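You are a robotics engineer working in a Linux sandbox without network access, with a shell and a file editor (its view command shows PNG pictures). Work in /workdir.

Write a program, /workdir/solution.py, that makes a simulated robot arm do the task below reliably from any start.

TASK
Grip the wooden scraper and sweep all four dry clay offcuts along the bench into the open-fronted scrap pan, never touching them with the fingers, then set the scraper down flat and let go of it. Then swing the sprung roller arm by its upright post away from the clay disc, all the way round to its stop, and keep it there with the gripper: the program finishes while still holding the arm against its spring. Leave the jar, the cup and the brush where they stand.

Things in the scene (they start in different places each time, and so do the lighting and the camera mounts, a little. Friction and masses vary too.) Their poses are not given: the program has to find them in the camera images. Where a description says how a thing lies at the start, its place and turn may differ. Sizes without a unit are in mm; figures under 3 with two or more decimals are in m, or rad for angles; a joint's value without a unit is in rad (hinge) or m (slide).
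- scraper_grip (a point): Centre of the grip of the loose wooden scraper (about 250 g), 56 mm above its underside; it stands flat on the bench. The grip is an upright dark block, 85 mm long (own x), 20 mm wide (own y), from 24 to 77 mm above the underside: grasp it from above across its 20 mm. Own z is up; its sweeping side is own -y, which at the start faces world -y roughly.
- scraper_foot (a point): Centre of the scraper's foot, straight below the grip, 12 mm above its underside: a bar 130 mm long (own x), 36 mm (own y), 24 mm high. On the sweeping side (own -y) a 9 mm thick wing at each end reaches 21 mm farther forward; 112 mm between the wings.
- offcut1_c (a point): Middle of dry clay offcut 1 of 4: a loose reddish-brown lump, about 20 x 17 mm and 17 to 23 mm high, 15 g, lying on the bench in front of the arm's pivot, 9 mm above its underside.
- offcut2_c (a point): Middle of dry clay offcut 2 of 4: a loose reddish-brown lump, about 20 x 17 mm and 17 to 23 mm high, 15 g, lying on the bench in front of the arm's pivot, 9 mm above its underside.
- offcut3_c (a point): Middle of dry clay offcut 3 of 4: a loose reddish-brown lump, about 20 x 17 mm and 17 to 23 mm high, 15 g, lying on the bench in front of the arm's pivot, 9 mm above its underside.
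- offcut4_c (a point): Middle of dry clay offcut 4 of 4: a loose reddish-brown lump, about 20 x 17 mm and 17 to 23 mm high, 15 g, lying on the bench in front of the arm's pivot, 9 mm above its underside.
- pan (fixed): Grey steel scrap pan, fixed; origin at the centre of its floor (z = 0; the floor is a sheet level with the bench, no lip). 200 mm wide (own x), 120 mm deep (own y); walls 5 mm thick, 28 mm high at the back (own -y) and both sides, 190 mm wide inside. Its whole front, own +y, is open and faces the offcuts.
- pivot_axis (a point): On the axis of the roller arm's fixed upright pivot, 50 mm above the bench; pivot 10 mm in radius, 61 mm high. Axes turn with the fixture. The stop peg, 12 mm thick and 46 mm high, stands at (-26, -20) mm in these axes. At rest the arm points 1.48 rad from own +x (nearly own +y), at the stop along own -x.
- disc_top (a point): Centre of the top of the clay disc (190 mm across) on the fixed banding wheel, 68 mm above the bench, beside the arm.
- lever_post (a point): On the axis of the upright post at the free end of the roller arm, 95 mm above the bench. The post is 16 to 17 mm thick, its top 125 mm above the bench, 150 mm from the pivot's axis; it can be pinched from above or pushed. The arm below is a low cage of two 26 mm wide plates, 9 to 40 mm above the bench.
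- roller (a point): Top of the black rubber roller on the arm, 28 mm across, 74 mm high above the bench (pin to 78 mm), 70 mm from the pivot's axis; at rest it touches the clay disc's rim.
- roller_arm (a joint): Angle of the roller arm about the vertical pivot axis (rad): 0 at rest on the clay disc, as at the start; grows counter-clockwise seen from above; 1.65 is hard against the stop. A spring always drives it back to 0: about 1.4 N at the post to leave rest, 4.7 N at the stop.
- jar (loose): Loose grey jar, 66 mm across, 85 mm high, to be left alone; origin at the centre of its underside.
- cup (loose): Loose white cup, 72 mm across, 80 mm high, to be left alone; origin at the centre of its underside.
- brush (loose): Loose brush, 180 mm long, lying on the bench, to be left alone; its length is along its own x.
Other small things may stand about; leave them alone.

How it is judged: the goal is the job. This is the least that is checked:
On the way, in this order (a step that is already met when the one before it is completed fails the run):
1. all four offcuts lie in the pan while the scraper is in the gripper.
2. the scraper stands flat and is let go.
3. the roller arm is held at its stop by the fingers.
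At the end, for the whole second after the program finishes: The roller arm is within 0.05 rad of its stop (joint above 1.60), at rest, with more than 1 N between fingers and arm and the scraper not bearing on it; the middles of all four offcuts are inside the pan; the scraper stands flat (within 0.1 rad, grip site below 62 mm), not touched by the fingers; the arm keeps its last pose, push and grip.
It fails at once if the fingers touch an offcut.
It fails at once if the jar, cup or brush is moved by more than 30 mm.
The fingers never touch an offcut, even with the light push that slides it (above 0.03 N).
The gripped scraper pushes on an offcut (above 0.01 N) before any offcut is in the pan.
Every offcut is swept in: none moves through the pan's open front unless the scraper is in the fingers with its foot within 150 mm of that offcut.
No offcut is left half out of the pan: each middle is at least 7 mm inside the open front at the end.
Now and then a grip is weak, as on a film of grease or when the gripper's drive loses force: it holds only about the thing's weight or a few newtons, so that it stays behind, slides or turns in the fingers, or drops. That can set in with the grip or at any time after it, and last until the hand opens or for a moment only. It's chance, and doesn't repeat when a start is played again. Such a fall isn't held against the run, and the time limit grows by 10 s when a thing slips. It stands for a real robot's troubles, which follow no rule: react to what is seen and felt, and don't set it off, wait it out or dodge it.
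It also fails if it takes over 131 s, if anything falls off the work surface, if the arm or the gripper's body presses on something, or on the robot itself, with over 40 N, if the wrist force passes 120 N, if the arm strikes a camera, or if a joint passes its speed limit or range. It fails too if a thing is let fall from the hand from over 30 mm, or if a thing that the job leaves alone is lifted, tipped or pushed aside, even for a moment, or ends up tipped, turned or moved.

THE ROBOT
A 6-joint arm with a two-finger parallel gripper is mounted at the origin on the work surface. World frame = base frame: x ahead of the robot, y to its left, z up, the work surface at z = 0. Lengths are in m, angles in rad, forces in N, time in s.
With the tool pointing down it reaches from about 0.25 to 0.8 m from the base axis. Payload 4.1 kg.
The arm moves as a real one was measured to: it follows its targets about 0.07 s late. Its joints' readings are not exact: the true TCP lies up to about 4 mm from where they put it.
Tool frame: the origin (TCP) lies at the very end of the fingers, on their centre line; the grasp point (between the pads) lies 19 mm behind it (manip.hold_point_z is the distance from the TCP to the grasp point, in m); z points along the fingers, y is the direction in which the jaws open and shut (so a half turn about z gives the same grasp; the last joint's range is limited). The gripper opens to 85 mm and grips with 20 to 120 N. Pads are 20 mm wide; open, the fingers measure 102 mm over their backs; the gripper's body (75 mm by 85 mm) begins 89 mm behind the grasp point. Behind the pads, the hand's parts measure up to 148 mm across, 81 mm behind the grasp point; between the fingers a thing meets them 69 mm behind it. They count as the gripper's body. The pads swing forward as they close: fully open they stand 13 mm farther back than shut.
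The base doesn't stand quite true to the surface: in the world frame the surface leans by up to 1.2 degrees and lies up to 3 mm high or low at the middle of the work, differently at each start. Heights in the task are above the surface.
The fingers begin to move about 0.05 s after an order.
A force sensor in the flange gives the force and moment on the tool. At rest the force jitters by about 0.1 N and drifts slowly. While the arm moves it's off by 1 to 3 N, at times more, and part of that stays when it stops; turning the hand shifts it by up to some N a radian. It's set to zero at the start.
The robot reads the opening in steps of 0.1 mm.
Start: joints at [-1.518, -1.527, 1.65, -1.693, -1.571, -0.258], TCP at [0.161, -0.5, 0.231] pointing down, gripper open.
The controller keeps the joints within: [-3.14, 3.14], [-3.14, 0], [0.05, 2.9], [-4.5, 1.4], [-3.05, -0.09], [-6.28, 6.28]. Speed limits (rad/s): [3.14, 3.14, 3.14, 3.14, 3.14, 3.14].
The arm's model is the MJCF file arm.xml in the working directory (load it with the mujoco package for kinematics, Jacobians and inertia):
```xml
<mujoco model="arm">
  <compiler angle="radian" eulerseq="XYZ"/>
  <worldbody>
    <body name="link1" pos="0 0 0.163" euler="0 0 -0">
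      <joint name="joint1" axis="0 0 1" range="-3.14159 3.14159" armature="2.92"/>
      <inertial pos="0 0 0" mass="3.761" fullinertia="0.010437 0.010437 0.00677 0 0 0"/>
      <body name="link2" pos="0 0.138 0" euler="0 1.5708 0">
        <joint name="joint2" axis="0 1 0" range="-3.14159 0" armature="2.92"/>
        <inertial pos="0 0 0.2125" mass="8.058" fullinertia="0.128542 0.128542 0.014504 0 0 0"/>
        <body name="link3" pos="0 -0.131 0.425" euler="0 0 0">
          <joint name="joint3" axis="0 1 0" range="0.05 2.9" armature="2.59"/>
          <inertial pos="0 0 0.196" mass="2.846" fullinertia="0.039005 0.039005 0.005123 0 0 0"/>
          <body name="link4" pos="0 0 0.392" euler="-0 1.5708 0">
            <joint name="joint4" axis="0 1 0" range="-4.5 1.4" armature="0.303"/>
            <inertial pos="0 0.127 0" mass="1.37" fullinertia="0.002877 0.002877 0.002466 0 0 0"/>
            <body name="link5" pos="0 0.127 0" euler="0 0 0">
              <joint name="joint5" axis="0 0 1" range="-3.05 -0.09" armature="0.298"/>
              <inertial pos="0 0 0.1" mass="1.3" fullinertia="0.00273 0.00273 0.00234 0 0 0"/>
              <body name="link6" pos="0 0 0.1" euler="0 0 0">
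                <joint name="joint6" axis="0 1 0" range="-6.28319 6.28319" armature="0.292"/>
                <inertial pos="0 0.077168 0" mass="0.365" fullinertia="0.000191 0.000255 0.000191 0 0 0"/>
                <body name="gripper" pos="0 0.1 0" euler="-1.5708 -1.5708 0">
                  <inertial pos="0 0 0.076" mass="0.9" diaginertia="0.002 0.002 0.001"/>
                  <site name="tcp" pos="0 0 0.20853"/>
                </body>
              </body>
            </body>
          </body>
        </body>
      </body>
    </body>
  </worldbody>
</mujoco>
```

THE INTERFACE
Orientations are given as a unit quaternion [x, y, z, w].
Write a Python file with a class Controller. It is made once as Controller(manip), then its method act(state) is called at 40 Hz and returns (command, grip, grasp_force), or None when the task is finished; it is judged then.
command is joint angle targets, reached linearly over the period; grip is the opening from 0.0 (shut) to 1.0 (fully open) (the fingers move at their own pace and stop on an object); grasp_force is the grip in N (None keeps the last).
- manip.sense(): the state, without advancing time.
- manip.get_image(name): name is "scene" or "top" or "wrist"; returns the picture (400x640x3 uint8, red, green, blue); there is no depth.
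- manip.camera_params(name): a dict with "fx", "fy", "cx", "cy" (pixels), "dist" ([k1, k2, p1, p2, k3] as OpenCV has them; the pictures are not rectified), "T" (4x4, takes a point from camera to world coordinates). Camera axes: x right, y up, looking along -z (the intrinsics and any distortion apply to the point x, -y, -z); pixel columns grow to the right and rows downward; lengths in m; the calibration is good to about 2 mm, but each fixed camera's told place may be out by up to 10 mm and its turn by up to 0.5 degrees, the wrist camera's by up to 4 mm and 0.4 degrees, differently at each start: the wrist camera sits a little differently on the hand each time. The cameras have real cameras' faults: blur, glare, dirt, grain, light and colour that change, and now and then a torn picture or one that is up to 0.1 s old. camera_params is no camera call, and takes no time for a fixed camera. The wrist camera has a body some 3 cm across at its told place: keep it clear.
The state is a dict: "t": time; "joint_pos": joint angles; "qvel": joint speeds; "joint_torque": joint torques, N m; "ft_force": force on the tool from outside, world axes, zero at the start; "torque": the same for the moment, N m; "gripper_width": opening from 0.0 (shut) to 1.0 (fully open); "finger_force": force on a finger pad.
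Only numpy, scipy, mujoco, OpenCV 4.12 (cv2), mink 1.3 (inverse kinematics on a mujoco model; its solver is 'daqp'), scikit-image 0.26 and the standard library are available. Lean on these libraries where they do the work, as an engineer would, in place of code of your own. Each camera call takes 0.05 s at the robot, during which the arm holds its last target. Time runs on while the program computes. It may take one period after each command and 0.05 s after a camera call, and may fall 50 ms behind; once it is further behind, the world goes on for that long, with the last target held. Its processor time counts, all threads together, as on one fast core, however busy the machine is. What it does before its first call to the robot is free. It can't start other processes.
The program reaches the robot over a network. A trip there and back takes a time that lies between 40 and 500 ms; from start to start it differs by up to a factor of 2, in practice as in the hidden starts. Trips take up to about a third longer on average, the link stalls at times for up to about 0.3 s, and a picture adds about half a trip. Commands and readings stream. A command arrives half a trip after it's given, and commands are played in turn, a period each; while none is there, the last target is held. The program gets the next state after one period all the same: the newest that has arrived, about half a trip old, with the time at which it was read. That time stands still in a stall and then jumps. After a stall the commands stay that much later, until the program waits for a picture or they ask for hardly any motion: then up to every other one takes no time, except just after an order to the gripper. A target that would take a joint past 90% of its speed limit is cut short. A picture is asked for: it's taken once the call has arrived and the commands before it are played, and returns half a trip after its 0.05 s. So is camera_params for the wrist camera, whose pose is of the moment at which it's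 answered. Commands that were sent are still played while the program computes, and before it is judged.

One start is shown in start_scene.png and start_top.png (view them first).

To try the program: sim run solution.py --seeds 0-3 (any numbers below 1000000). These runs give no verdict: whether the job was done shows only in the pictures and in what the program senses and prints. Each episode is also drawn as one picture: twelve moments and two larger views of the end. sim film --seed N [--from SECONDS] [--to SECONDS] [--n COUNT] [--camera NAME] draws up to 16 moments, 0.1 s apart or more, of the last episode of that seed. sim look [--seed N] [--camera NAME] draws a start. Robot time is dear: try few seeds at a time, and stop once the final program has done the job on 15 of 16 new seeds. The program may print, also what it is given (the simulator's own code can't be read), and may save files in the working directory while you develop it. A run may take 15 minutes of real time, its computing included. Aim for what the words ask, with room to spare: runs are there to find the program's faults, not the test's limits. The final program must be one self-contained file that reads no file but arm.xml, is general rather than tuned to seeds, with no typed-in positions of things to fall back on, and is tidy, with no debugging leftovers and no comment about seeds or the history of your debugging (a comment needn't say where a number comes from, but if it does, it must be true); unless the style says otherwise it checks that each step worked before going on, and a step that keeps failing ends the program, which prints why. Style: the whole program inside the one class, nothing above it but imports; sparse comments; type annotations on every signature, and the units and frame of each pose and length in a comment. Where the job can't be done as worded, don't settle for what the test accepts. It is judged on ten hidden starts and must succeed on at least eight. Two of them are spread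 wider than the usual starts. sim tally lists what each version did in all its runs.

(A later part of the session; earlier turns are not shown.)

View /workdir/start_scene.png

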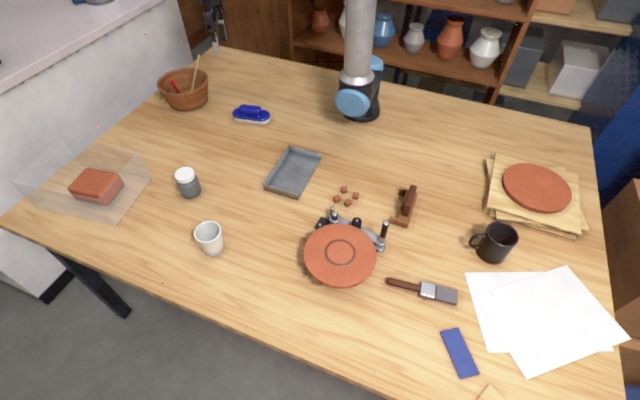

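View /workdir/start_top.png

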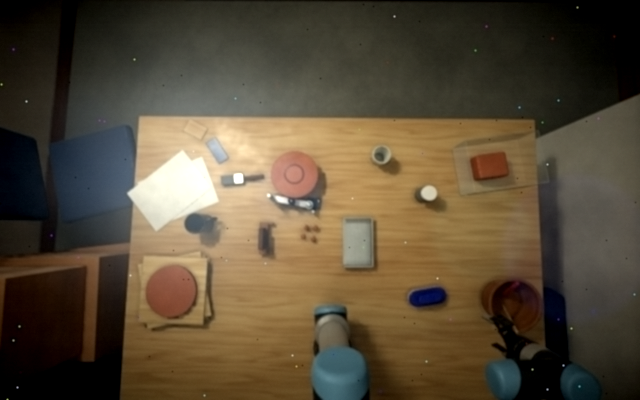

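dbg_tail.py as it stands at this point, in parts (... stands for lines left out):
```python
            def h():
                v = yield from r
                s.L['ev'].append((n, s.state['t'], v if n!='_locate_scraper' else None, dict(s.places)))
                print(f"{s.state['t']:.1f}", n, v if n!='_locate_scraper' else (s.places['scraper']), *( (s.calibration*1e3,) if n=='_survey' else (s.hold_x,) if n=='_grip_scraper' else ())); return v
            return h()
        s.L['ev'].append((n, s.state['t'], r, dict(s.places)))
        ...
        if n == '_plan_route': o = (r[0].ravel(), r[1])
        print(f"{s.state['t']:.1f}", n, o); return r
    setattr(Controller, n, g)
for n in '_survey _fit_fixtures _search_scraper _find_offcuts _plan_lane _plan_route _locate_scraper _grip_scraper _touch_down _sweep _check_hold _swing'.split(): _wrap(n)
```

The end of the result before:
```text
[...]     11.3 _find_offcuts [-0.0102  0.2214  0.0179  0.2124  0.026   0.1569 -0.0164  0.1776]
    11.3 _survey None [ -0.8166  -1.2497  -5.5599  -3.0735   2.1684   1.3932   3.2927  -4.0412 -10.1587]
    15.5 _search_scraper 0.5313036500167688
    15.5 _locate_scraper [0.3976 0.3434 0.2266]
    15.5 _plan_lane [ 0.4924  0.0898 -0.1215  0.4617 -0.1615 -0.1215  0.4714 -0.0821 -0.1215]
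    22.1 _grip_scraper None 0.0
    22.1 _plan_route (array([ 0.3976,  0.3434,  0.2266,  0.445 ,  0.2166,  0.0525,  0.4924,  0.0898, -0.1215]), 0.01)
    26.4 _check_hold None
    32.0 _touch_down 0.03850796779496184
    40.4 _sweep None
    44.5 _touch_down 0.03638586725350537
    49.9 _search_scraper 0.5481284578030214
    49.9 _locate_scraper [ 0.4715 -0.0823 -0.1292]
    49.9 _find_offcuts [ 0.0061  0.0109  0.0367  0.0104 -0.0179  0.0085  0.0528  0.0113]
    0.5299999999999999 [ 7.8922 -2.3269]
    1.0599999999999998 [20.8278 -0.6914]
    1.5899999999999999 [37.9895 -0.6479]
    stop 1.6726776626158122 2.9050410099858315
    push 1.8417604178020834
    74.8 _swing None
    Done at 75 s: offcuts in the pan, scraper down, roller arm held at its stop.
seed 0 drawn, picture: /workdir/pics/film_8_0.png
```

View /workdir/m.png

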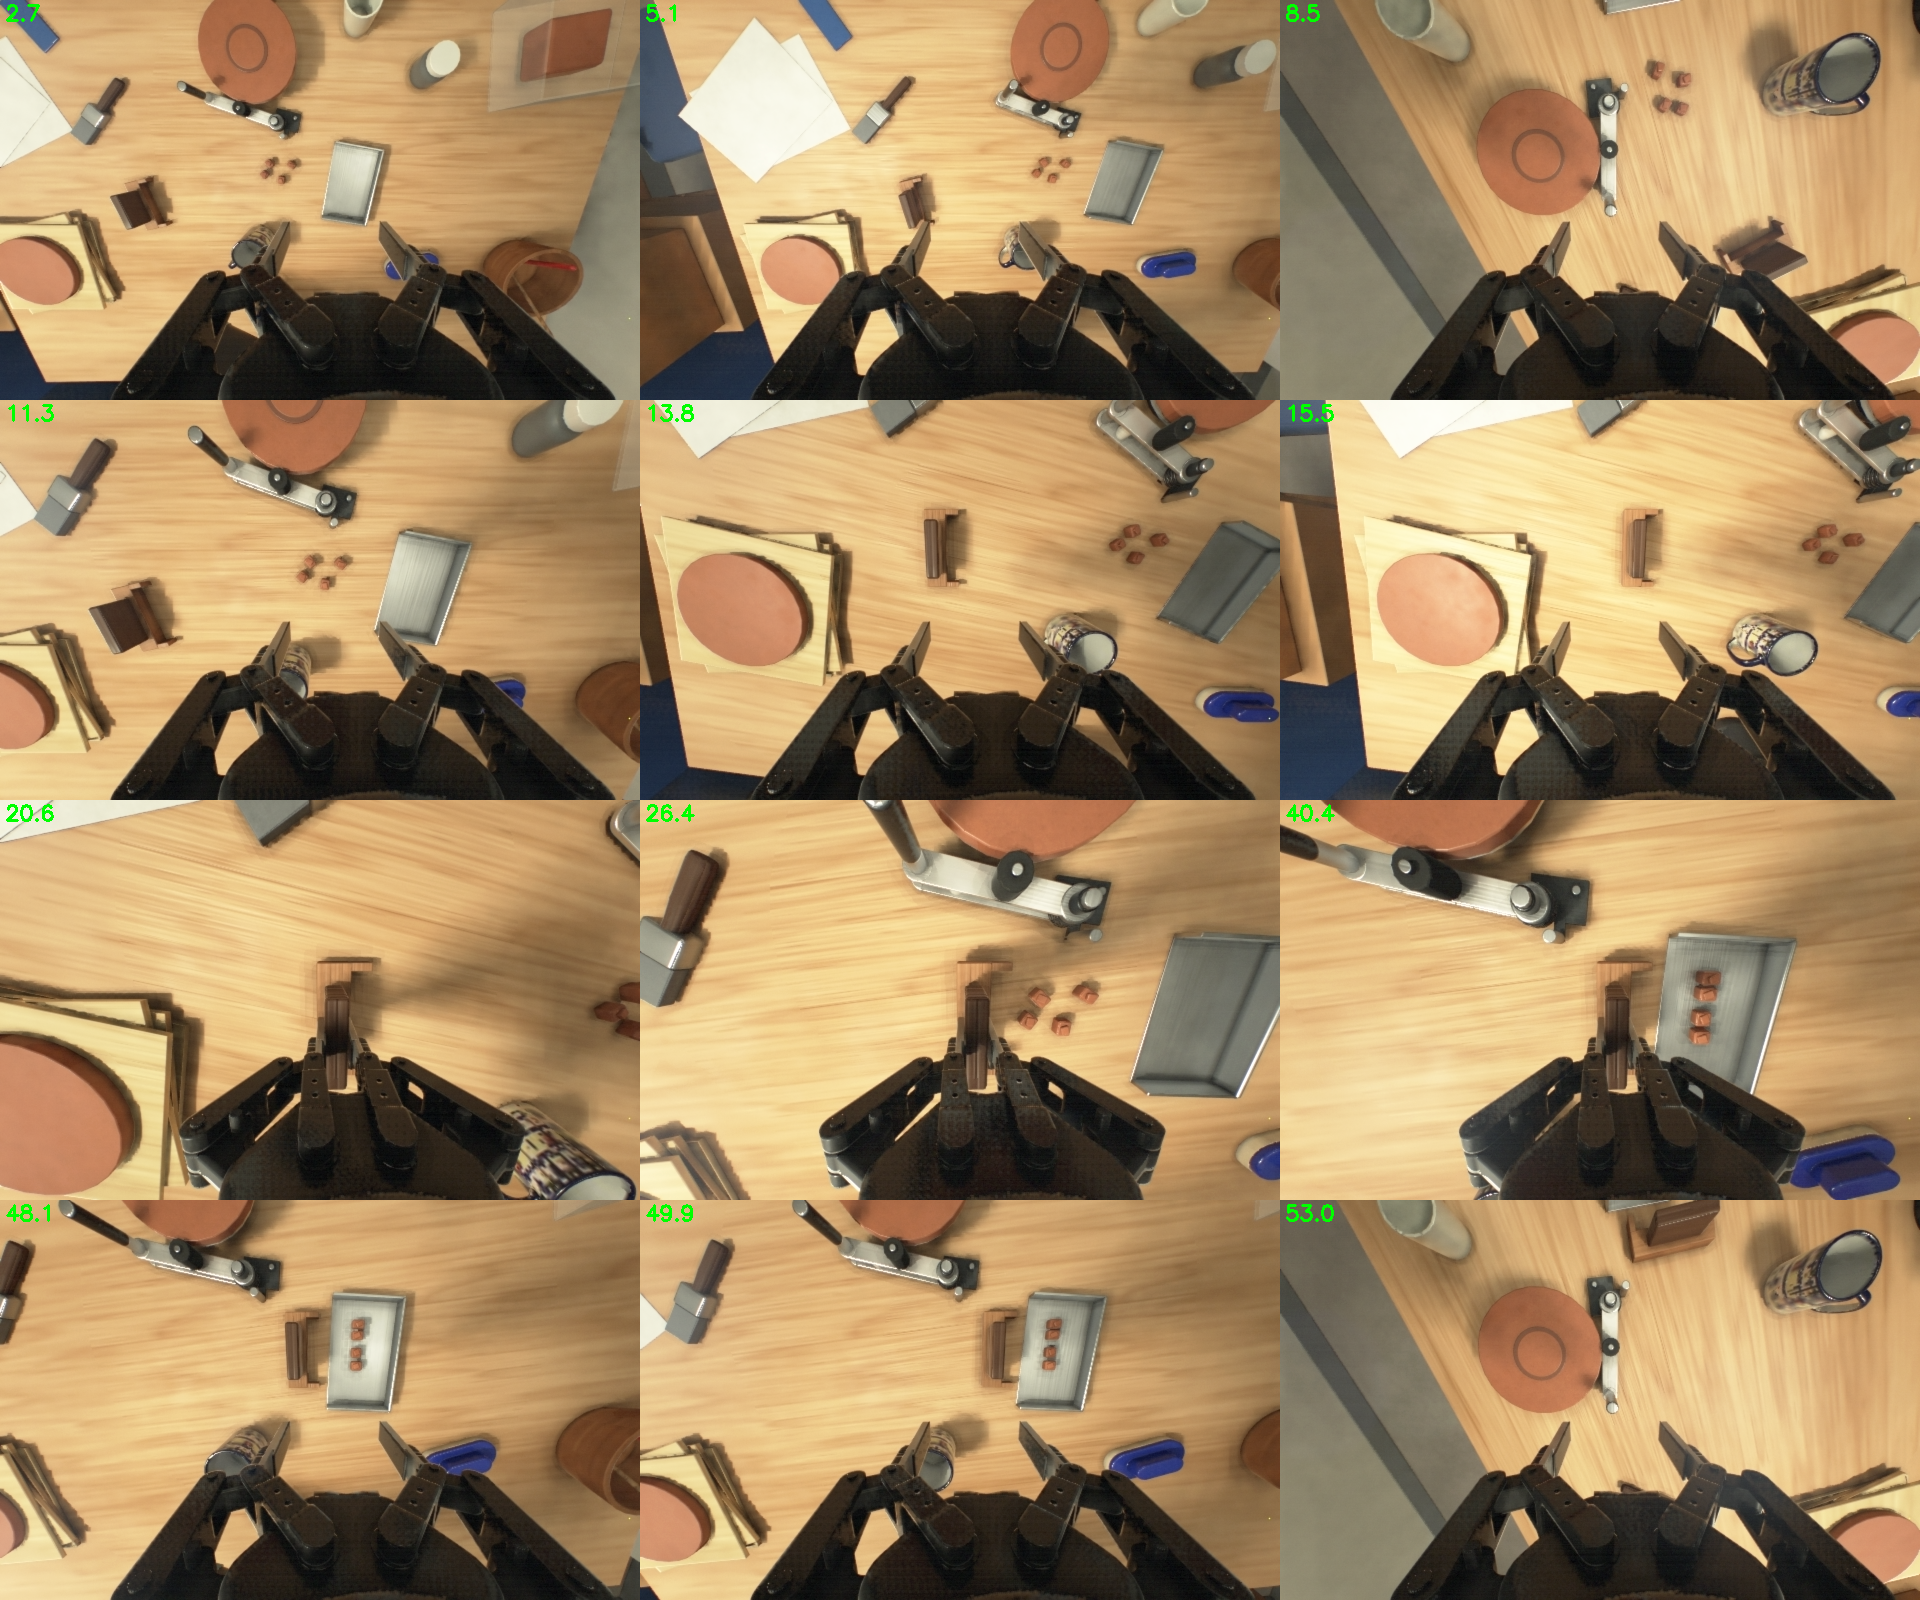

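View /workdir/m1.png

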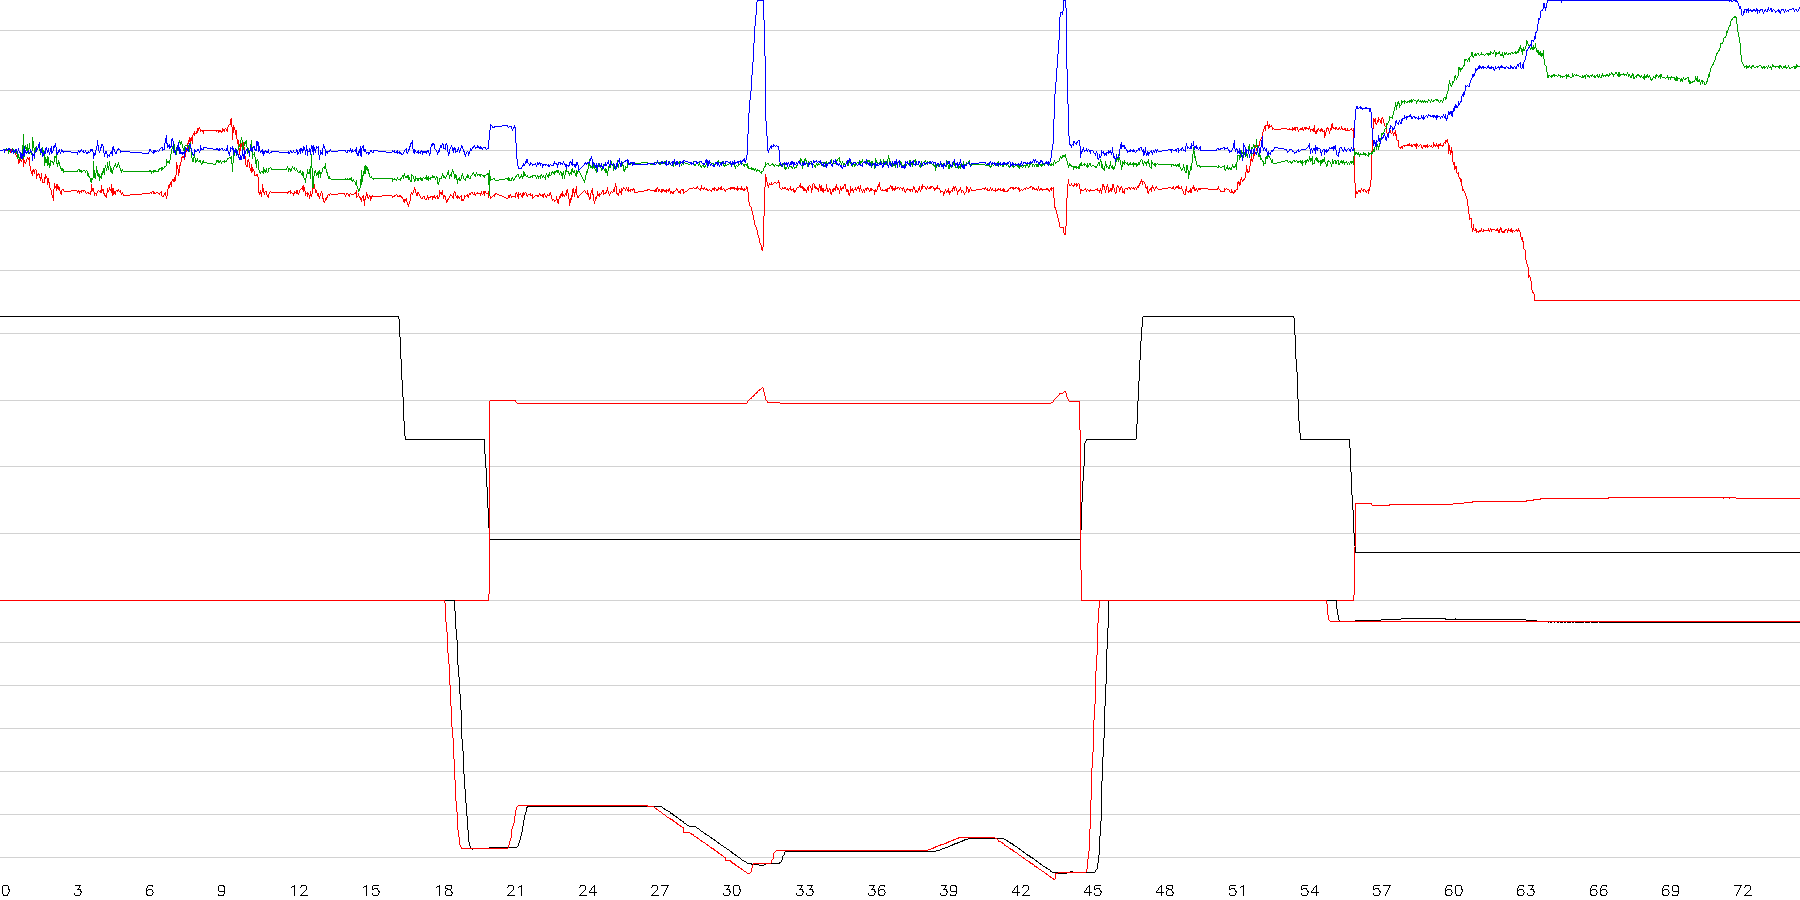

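```bash
cd /workdir; python - <<'E'
s=open('part_task.py').read()
a=s.index("    # ---- The job"); b=s.index("    # ---- Planning")
s='''    # ---- The job ----

    def _run(self) -> Steps:
        self.joints = np.array(self.state["joint_pos"])
        camera = self.manip.camera_params("wrist")
        self.intrinsics = np.array([[camera["fx"], 0, camera["cx"]], [0, camera["fy"], camera["cy"]], [0, 0, 1]])
        self.distortion = np.array(camera["dist"])
        self.told_mount = np.linalg.inv(self._tool(self.joints)) @ camera["T"]
        yield from self._attempt("survey", self._survey)
        yield from self._clear_bench()
        yield from self._attempt("swing", self._hold_arm)
        print(f"Done at {self.state['t']:.0f} s: offcuts in the pan, scraper down, roller arm held at its stop.")

    def _attempt(self, name: str, step: Callable[[], Steps]) -> Steps:
        for _ in range(3):
            try:
                return (yield from step())
            except self.Failure as failure:
                print(f"The {name} went wrong at {self.state['t']:.0f} s: {failure}.")
        raise self.Failure(f"the {name} keeps failing")

    def _require(self, condition: Any, complaint: str) -> None:
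        if not condition:
            raise self.Failure(complaint)

    def _survey(self) -> Steps:
        """Finds everything, and calibrates the bench and the camera from views with the hand turned both ways."""
        self.calibration = np.zeros(9)
        wide = []
        for pose in self.SURVEY:
            wide.append((yield from self._look(pose)))
        self._search_fixtures(wide)
        self._require(self._fit_fixtures(wide) > self.GOOD_FIT, "the pan or the roller arm was not recognised")
        before_pan = self._box(0.45, 0.35, (0.0, 0.55))  # m, pan frame
        self._search_scraper(wide, self._region(self._put(self.places["pan"], before_pan)))

        before_pivot = self._put(self.places["lever"], (-0.02, 0.07))  # m, bench frame
        self.lever_views = [(yield from self._look(self._arm_pose(0.0, self.TRAVEL_Z))),
                            (yield from self._look(self._over(before_pivot, 0.0)))]
        views = wide + self.lever_views
        shares = self._refine(views, ["pan", "disc", "lever"], calibrate=True)
        self._require(min(shares.values()) > self.GOOD_FIT, "the pan or the roller arm does not fit the close views")
        self.offcuts = self._find_offcuts(self.lever_views, 0.020)[:4]
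        self._require(len(self.offcuts) == 4, f"only {len(self.offcuts)} offcuts were seen")
        self.clutter = self._find_clutter(views)

    def _clear_bench(self) -> Steps:
        """Grips, sweeps and lets go until the scraper is seen standing flat and all offcuts are seen in the pan."""
        swept = False
        for tries_left in range(4, -1, -1):
            views = yield from self._locate_scraper()
            if swept:
                self.offcuts = yield from self._find_strays(views)
                if not len(self.offcuts):
                    return
            self._require(tries_left, "the offcuts could not be swept into the pan")
            start, end, parking = self._plan_lane()
            try:
                yield from self._grip_scraper()
                yield from self._carry(start)
                swept = True
                yield from self._sweep(end, parking)
            except self.Failure as failure:
                print(f"The sweep went wrong at {self.state['t']:.0f} s: {failure}.")
            yield from self._release_scraper()

    def _locate_scraper(self) -> Steps:
        """Finds the standing scraper near where it was last known to be. Returns the two views it took."""
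        for radius in (0.06, 0.35, 0.35):  # m
            guess = self.places["scraper"]
            views = []
            for side in (-0.05, 0.05):  # m along the scraper's own y
                views.append((yield from self._look(self._over(self._put(guess, (0.0, side)), guess[2]))))
            share = self._search_scraper(views, self._region(self._circle(radius, guess[:2])))
            if share > self.GOOD_FIT and np.linalg.norm(self.places["scraper"][:2] - guess[:2]) < 0.07:
                return views
            if share < self.GOOD_FIT and radius < 0.1:
                self.places["scraper"] = guess
        raise self.Failure("the scraper was not seen standing flat")

    def _find_strays(self, views: list) -> Steps:
        """The middles (x, y in m, bench frame) of the offcuts that are not yet well inside the pan."""
        pan = self.places["pan"]
        for spot in ((0.0, self.PAN_HALF[1]), (0.03, 0.0), None):  # m, pan frame: where to look again from
            offcuts = self._find_offcuts(views, 0.012)
            if len(offcuts) >= 4:
                x, y = self._local(pan, offcuts).T
                return offcuts[(np.abs(x) > self.PAN_HALF[0]) | (y > self.PAN_HALF[1] - 0.015)]
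            self._require(spot, f"only {len(offcuts)} offcuts can be seen")
            views = [(yield from self._look(self._over(self._put(pan, spot), pan[2])))]

    def _grip_scraper(self) -> Steps:
        """Grips the scraper, off centre if the post is in the hand's way, and checks that it lifts."""
        place = self.places["scraper"]
        holds = np.array([0.0, -0.01, 0.01, -0.02, 0.02, -0.028, 0.028])  # m along the scraper's own x
        self.hold_x = holds[np.argmax([min(self._post_gap(place, hold), 0.008) for hold in holds])]
        self.touch = np.r_[place[:2], self.GRASP_Z]
        self.opening = self.APPROACH_OPENING
        yield from self._move([self._holding(place, self.TRAVEL_Z - self.GRASP_Z)], 0.3)
        yield from self._move_freely([self._holding(place, 0.0)], 0.10)
        empty = yield from self._force()
        yield from self._set_fingers(0.0)
        self._require(self._holds_scraper(), "the fingers did not close firmly on the scraper's grip")
        self.grasp = SimpleNamespace(place=place, tool=self._tool(self.joints))
        self.grasp.seat = yield from self._seat()
        yield from self._move([self._holding(place, self.CARRY_GAP)], 0.03)
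        self._require(empty[2] - (yield from self._force())[2] > 0.8, "the scraper stayed behind")

    def _seat(self) -> Steps:
        """Where the held scraper's front end is seen (m along its own x), as if the hand were still at the grasp."""
        view = yield from self._picture()
        view.tool = self.grasp.tool
        view.seen[self.FINGERTIP_ROW:] = 0
        slides = np.arange(-0.03, 0.0301, 0.001)  # m
        options = np.array([(*self._put(self.grasp.place, (slide, 0.0)), self.grasp.place[2]) for slide in slides])
        return slides[self._contrast([view], "scraper", options).argmax()]

    def _carry(self, goal: np.ndarray) -> Steps:
        """Carries the scraper low to a place, checks how it sits in the fingers and feels for the bench."""
        route, gap = self._plan_route(self.places["scraper"], goal)
        poses = [self._holding(place, gap) for place in route] + [self._holding(goal, self.CARRY_GAP)]
        yield from self._move_freely(poses, 0.10, held=True)
        for _ in range(2):
            if abs((yield from self._seat()) - self.grasp.seat) < 0.0045:
                break
        else:
            raise self.Failure("the scraper has shifted in the fingers")

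        run = goal[:2] - self.touch[:2]  # m, bench frame
        doubt = 0.003 + 0.018 * np.linalg.norm(run)  # m
        contact = yield from self._move([self._holding(goal, -doubt - 0.001)], 0.004, 6.0, along=self.UP, held=True)
        self._require(contact is not None, "the scraper slides up in the fingers")
        rise = contact[2] - self._holding(goal, 0.0)[2]  # m
        self._require(rise < doubt, "the scraper has slid down in the fingers")
        self.slope = self.slope + rise * run / (run @ run + 0.1 ** 2)
        self.touch = np.r_[goal[:2], contact[2]]

    def _sweep(self, end: np.ndarray, parking: np.ndarray) -> Steps:
        """Pushes the scraper just above the bench to one place, then draws it back to another."""
        try:
            for _ in range(3):
                yield from self._move([self._holding(self._held_place(), self.SWEEP_GAP)], 0.02)
                if (yield from self._move([self._holding(end, self.SWEEP_GAP)], 0.05, 9.0, held=True)) is None:
                    break
                self.touch = np.r_[self._held_place()[:2], self._hand()[2]]
            else:
                raise self.Failure("the scraper keeps catching")
        except self.Failure:
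            here = self._held_place()
            yield from self._move([self._holding(np.r_[self._put(here, (0.0, 0.04)), here[2]], self.SWEEP_GAP)], 0.06)
            raise
        yield from self._move_freely([self._holding(parking, self.SWEEP_GAP + 0.002)], 0.07)

    def _release_scraper(self) -> Steps:
        """Stands the scraper on the bench wherever the hand is, lets go and rises."""
        if self.opening == 0.0:
            here = self.places["scraper"] = self._held_place()
            if self.state["gripper_width"] * self.STROKE > self.GRIP_HALF[1]:
                yield from self._move([self._holding(here, -0.005)], 0.004, 6.0, along=self.UP)
        yield from self._let_go()

    def _hold_arm(self) -> Steps:
        """Closes the fingers loosely round the post, so that it can slide along the pads, and swings the arm."""
        view = yield from self._look(self._arm_pose(0.0, self.TRAVEL_Z))
        share = self._refine([view] + self.lever_views, ["lever"])["lever"]
        self._require(share > self.GOOD_FIT, "the roller arm was not recognised")
        self.opening = self.APPROACH_OPENING
        try:
            yield from self._move_freely([self._arm_pose(0.0, self.POST_Z)], 0.08)
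            yield from self._set_fingers(self.POST_WIDTH + 2 * self.POST_PLAY)
            stop = self.STOP_ANGLE + self.POST_PLAY / self.POST_REACH  # rad, of the hand about the pivot
            yield from self._move_freely(self._arc(stop - 0.05), 0.11)
            self._require(self.state["finger_force"] > 1.0, "the arm's spring is not felt")
            yield from self._press_on_stop(stop + 0.07)
        except self.Failure:
            yield from self._move(self._arc(0.0), 0.11)
            yield from self._let_go()
            raise

    def _press_on_stop(self, farthest: float) -> Steps:
        """Creeps up to the stop, no farther than an angle (rad), and settles on a light, steady push."""
        heading = self.places["lever"][2] + self.STOP_ANGLE
        backward = np.array([np.sin(heading), -np.cos(heading), 0.0])  # world frame
        spring = yield from self._force()
        contact = yield from self._move(self._arc(farthest), 0.005, 5.0, along=backward)
        self._require(contact is not None, "the stop was not felt")
        steady = 0
        for _ in range(10):
            push = ((yield from self._force()) - spring) @ backward  # N
            steady = steady + 1 if 4.0 < push < 12.0 else 0
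            if steady == 3:
                return
            if not steady:
                step = np.clip((7.0 - push) / self.STIFFNESS, -0.001, 0.001)  # m
                yield from self._move(self._arc(self._swing_angle() + step / self.POST_REACH), 0.01)
        raise self.Failure("the push on the stop does not settle")

'''+s[b:]
s=s.replace("self.rest_z + gap, place[2]]","self.touch[2] + self.slope @ (place[:2] - self.touch[:2]) + gap, place[2]]")
s=s.replace('''        return np.r_[self._put(place, (self.hold_x, 0.0)), self.touch[2] + self.slope @ (place[:2] - self.touch[:2]) + gap, place[2]]
''','''        height = self.touch[2] + self.slope @ (place[:2] - self.touch[:2]) + gap
        return np.r_[self._put(place, (self.hold_x, 0.0)), height, place[2]]

    def _held_place(self) -> np.ndarray:
        """The place of the scraper that the hand holds."""
        x, y, _, yaw = self._hand()
        return np.r_[self._put((x, y, yaw), (-self.hold_x, 0.0)), yaw]
''')
s=s.replace('''        return np.r_[self._put((*point, yaw), self.told_mount[:2, 3] * (-1, 1)), self.TRAVEL_Z, yaw]
''','''        x, y = self._put((*point, yaw), self.told_mount[:2, 3] * (-1, 1))
        return np.array([max(x, self.NEAREST_X), y, self.TRAVEL_Z, yaw])
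''')
a=s.index("    def _arm_pose"); b=s.index("    # ---- Motion")
s=s[:a]+'''    def _arm_pose(self, angle: float, height: float) -> np.ndarray:
        """The hand pose at a height (m) over the post, jaws across the arm, when that is swung by angle (rad)."""
        turned = self.places["lever"] + (0.0, 0.0, angle)
        return np.r_[self._put(turned, (self.POST_REACH, 0.0)), height, turned[2] - np.pi]

    def _swing_angle(self) -> float:
        """The hand's angle (rad) about the pivot, from the arm's rest."""
        x, y = self._local(self.places["lever"], self._hand()[:2])
        return np.arctan2(y, x)

    def _arc(self, angle: float) -> list[np.ndarray]:
        """Hand poses along the post's circle, from the present angle to another (rad)."""
        return [self._arm_pose(a, self.POST_Z) for a in np.linspace(self._swing_angle(), angle, 40)[1:]]

'''+s[b:]
s=s.replace("self.opening / self.STROKE, self.squeeze","self.opening / self.STROKE, self.SQUEEZE")
s=s.replace('''        marks = np.r_[0, np.cumsum(np.linalg.norm(np.diff(poses, axis=0) * (1, 1, 1, 0.2 if speed > 0.1 else 0.08), axis=1) + 1e-9)]
''','''        legs = np.diff(poses, axis=0) * (1, 1, 1, 0.18)  # m, a turn counting as 0.18 m per rad
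        marks = np.r_[0, np.cumsum(np.linalg.norm(legs, axis=1) + 1e-9)]
''')
a=s.index("    def _move(")
s=s[:a]+'''    def _move(self, poses: list, speed: float, limit: float = np.inf, along: np.ndarray | None = None,
              held: bool = False) -> Steps:
        """Moves through hand poses at up to speed (m/s), checking the grip if the scraper is held.

        If the force changes by over limit (N, along a world direction if given), the hand goes back to where that
        was felt and that hand pose is returned; otherwise None.
        """
        free = np.array(self.state["ft_force"])
        for _ in chain(self._glide(poses, speed), self._catch_up()):
            yield self._command()
            change = self.state["ft_force"] - free
            if (np.linalg.norm(change) if along is None else change @ along) > limit:
                contact = self._hand(self.state["joint_pos"])
                yield from self._move([contact], max(speed, 0.02))
                return contact
            if held and not self._holds_scraper():
                yield from self._move([self._hand()], speed)
                raise self.Failure("the grip on the scraper gave way")
        return None

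    def _move_freely(self, poses: list, speed: float, held: bool = False) -> Steps:
        """As _move, where nothing firm should be met."""
        contact = yield from self._move(poses, speed, 20.0, held=held)
        self._require(contact is None, "the hand ran into something")

    def _catch_up(self) -> Generator[None, None, None]:
        """Counts off periods until the arm has played its commands and the readings show it."""
        yield from [None] * 5
        self.manip.camera_params("wrist")  # answered only once the commands before it are played
        yield from [None] * 2

    def _force(self) -> Steps:
        """The force on the tool (N, world frame), averaged over a moment."""
        readings = []
        for _ in range(8):
            yield self._command()
            readings.append(self.state["ft_force"])
        return np.mean(readings, axis=0)

    def _holds_scraper(self) -> bool:
        width = self.state["gripper_width"] * self.STROKE  # m
        return abs(width - 2 * self.GRIP_HALF[1]) < 0.004 and self.state["finger_force"] > 0.25 * self.SQUEEZE

    def _set_fingers(self, opening: float) -> Steps:
        """Orders an opening (m) and waits until the fingers have stopped."""
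        self.opening = opening
        for _ in self._catch_up():
            yield self._command()
        widths = []
        while len(widths) < 6 or (np.ptp(widths[-6:]) > 0.004 and len(widths) < 80):
            yield self._command()
            widths.append(self.state["gripper_width"])

    def _let_go(self) -> Steps:
        """Opens the fingers, checks that they have opened and rises straight up."""
        for _ in range(3):
            yield from self._set_fingers(self.APPROACH_OPENING)
            if self.state["gripper_width"] * self.STROKE > self.APPROACH_OPENING - 0.005:
                x, y, _, yaw = self._hand()
                for _ in self._glide([(x, y, self.TRAVEL_Z, yaw)], 0.18):
                    yield self._command()
                return
        raise self.Failure("the fingers do not open")

    def _look(self, pose: Any) -> Steps:
        """Takes a view from a hand pose with the fingers wide open."""
        self.opening = self.STROKE
        for _ in chain(self._glide([pose], 0.35), range(8)):
            yield self._command()
        return (yield from self._picture())

    def _picture(self) -> Steps:
        yield self._command()
        view = self._view(self.manip.get_image("wrist"), self._tool(self.joints))
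        yield self._command()
        return view

'''
open('part_task.py','w').write(s)

s=open('part_vis.py').read()
s=s.replace('''    def _snap(self, views: list, name: str, options: np.ndarray) -> None:
        """Gives a thing the one of several places that has the most contrast across its silhouette."""''','''    def _contrast(self, views: list, name: str, options: np.ndarray) -> np.ndarray:
        """The contrast across a thing's silhouette if it stood at each of an array of places."""''')
s=s.replace("        self.places[name] = options[score.argmax()]\n","        return score\n")
s=s.replace("self._silhouette(view, name))","self._silhouette(view, name, options[len(options) // 2]))").replace("self._silhouette(view, name)\n","self._silhouette(view, name, self.places[name])\n")
s=s.replace('''    def _silhouette(self, view: SimpleNamespace, name: str) -> tuple[np.ndarray, np.ndarray, np.ndarray]:
        """A view's projection, a thing's silhouette points (m, own frame) and their outward normals in the picture."""
        model, place = self.models[name], self.places[name]''','''    def _silhouette(self, view: SimpleNamespace, name: str, place: np.ndarray) -> tuple[np.ndarray, ...]:
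        """A view's projection, a placed thing's silhouette points (m, own frame) and their normals in the picture."""
        model = self.models[name]''')
s=s.replace('''        self.places["scraper"] = rough
        options = np.mgrid''','''        options = rough + np.mgrid''').replace('''self._snap(views, "scraper", rough + options)''','''self.places["scraper"] = options[self._contrast(views, "scraper", options).argmax()]''')
s=s.replace('''self._snap(views, "lever", options)''','''self.places["lever"] = options[self._contrast(views, "lever", options).argmax()]''')
s=s.replace('''views: list) -> np.ndarray:
        """The middles (x, y in m, bench frame) of up to four clay lumps in and before the pan."""
        clay = self._slice(views, 0.013, (2.0, 0.0, 0.0))''','''views: list, spacing: float) -> np.ndarray:
        """Peaks of clay (x, y in m, bench frame) in and before the pan, spacing (m) apart, strongest first."""
        clay = np.maximum(self._slice(views, 0.013, (2.0, 0.0, 0.0)), 0)''')
s=s.replace("len(found) < 4 and","len(found) < 12 and").replace("self._circle(0.015, found[-1])","self._circle(spacing, found[-1])")
open('part_vis.py','w').write(s)

s=open('part_head.py').read()
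s=s.replace("import combinations","import chain").replace("PINCH_Z = 0.095","POST_Z = 0.095").replace("CARRY_GAP = 0.010","CARRY_GAP = 0.012").replace("SWEEP_GAP = 0.003","SWEEP_GAP = 0.004")
s=s.replace("    PERIOD = 0.025  # s\n","""    PERIOD = 0.025  # s
    UP = np.array([0.0, 0.0, 1.0])  # world frame
    SQUEEZE = 60.0  # N
    STIFFNESS = 10e3  # N/m, roughly, of a finger pressing the post against the stop
    GOOD_FIT = 0.3  # least share of a thing's edges that must be met in the pictures
""")
s=s.replace("    # TCP heights above","    NEAREST_X = 0.35  # m, bench frame: views keep this far out, clear of tall things round the base\n    # TCP heights above")
s=s.replace("    STROKE = 0.085\n","    STROKE = 0.085\n    APPROACH_OPENING = 0.048\n    POST_PLAY = 0.003  # between the post and each pad\n")
s=s.replace("(630, 400))\n","(630, 400))\n    FINGERTIP_ROW = 212\n")
a=s.index("        self.calibration = np.zeros(9)"); b=s.index("        self.state: dict")
s=s[:a]+'''        self.told_mount = np.eye(4)  # m, the wrist camera's told pose in the tool frame
        self.calibration = np.zeros(9)
        self.places: dict[str, np.ndarray] = {}
        self.offcuts = np.zeros((0, 2))  # m, bench frame: middles of those still to be swept
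        self.opening = self.STROKE  # m
        self.hold_x = 0.0  # m, where the TCP is along the held scraper's own x
        self.touch = np.zeros(3)  # m, bench frame: scraper's x, y and TCP's z when the scraper last met the bench
        self.slope = np.zeros(2)  # rise per m along x and y in the bench frame, as felt
'''+s[b:]
open('part_head.py','w').write(s)
s=open('dbg_tail.py').read()
s=s.replace("_touch_down _sweep _check_hold _swing","_seat _carry _sweep _release_scraper _find_strays _press_on_stop").replace("else ())); return v","else (s.touch,s.slope) if n=='_carry' else (s._hand()[2]-s._holding(s._held_place(),0)[2],) if n=='_x' else (s._swing_angle(), s.state['finger_force']) if n=='_press_on_stop' else ())); return v")
open('dbg_tail.py','w').write(s)
E
cat part_head.py part_task.py part_vis.py part_geo.py | sed -e :a -e '/^\n*$/{$d;N;ba' -e '}' > solution.py; bash go.sh 14 28; python plot.py 14
```

View /workdir/m.png

View /workdir/m1.png

```text
seed 14: ran (67.63 s, 0.86 s of it while the program computed)
  peaks (forces smoothed over 0.04 s; joint_speed as a share of its limit): {'wrist_N': 32.24, 'joint_speed': 0.6}
  printed:
    5.6 _fit_fixtures 0.8170026234522128
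    5.6 _search_scraper 0.49038661528882477
    10.8 _find_offcuts [-0.0134  0.1837  0.0297  0.1835 -0.0108  0.2366  0.0309  0.2388]
    10.8 _survey None [ -1.8228  -8.1765 -14.4981  -0.0762   1.6531   2.3016   0.7176   3.4897  -2.7033]
    14.7 _search_scraper 0.506598548707534
    14.7 _locate_scraper [0.5398 0.3264 0.0391]
    14.7 _plan_lane [ 0.4287  0.1769  0.1993  0.4824 -0.0887  0.1993  0.4665 -0.0103  0.1993]
    20.2 _seat -0.003999999999999976
    21.6 _grip_scraper None -0.028
    21.6 _plan_route (array([0.5398, 0.3264, 0.0391, 0.4342, 0.3516, 0.1993, 0.4287, 0.1769, 0.1993]), 0.012)
    26.1 _seat -0.001999999999999974
    30.3 _carry None [0.4287 0.1769 0.0427] [-0.0018 -0.0024]
    39.5 _sweep None
    44.6 _release_scraper None
    48.0 _search_scraper 0.5820310870119827
    48.0 _locate_scraper [ 0.4661 -0.01    0.1986]
    48.0 _find_offcuts [-0.0241  0.0134  0.0235 -0.0023 -0.0236 -0.0012  0.021   0.0127 -0.0182 -0.0128  0.0134 -0.0102 -0.0322 -0.0114 -0.0119  0.0042  0.0108  0.0049  0.0336  0.0055  0.0289 -0.014  -0.0125  0.0188]
    48.0 _find_strays []
    65.9 _press_on_stop None 1.6934265211375568 5.080564767122269
    Done at 66 s: offcuts in the pan, scraper down, roller arm held at its stop.
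seed 14 drawn, picture: /workdir/pics/film_9_14.png
seed 28: ran (97.69 s, 1.26 s of it while the program computed)
  peaks (forces smoothed over 0.04 s; joint_speed as a share of its limit): {'wrist_N': 30.76, 'joint_speed': 0.62}
  printed:
    5.2 _fit_fixtures 0.8175977192208065
    5.2 _search_scraper 0.5390288086759042
    10.7 _find_offcuts [ 0.0272  0.1905  0.0281  0.2369  0.0657  0.1706  0.0652  0.2289 -0.1411  0.2563]
    10.7 _survey None [ -1.5468  -1.3366 -13.3382   0.6541  -1.3374   1.256   -2.7466   2.9683  -6.6704]
    14.7 _search_scraper 0.3470892713501984
    14.7 _locate_scraper [0.538  0.3838 0.0212]
    14.7 _plan_lane [ 0.5189  0.0955 -0.3508  0.4263 -0.1575 -0.3508  0.4537 -0.0824 -0.3508]
    19.8 _seat -0.0009999999999999731
    21.0 _grip_scraper None 0.0
    21.0 _plan_route (array([ 0.538 ,  0.3838,  0.0212,  0.5284,  0.2897, -0.1648,  0.5189,  0.0955, -0.3508]), 0.012)
    25.4 _seat -0.001999999999999974
    29.8 _carry None [0.5189 0.0955 0.0412] [0.0002 0.0026]
    38.6 _sweep None
    43.2 _release_scraper None
    46.4 _search_scraper 0.33841301799461554
    46.4 _locate_scraper [ 0.4405 -0.0763 -0.3488]
    46.4 _find_offcuts [-0.0302  0.0191 -0.0145  0.0048  0.0092  0.0094  0.0319  0.0039 -0.1411  0.2201 -0.0019  0.0001 -0.0034  0.014   0.0229  0.0129]
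    46.4 _find_strays [[0.302 0.04 ]]
    46.4 _plan_lane [ 0.3097  0.1177  0.3892  0.4232 -0.1589  0.3892  0.3928 -0.0849  0.3892]
    51.5 _seat 0.015000000000000041
    52.8 _grip_scraper None 0.0
    52.8 _plan_route (array([ 0.4405, -0.0763, -0.3488,  0.4001,  0.1457,  0.3892,  0.3097,  0.1177,  0.3892]), 0.012)
    57.7 _seat 0.015000000000000041
    61.7 _carry None [0.3097 0.1177 0.0433] [-0.0014  0.005 ]
    71.1 _sweep None
    75.5 _release_scraper None
    78.7 _search_scraper 0.5159626626387326
    78.7 _locate_scraper [ 0.4052 -0.0781  0.371 ]
    78.7 _find_offcuts [-0.0089 -0.0087 -0.0017 -0.02   -0.018   0.0003  0.0078  0.0032  0.0218  0.0048 -0.0067  0.0076  0.0359  0.0043]
    78.7 _find_strays []
    96.1 _press_on_stop None 1.6971959148430527 4.804448783397675
    Done at 96 s: offcuts in the pan, scraper down, roller arm held at its stop.
seed 28 drawn, picture: /workdir/pics/film_10_28.png
```

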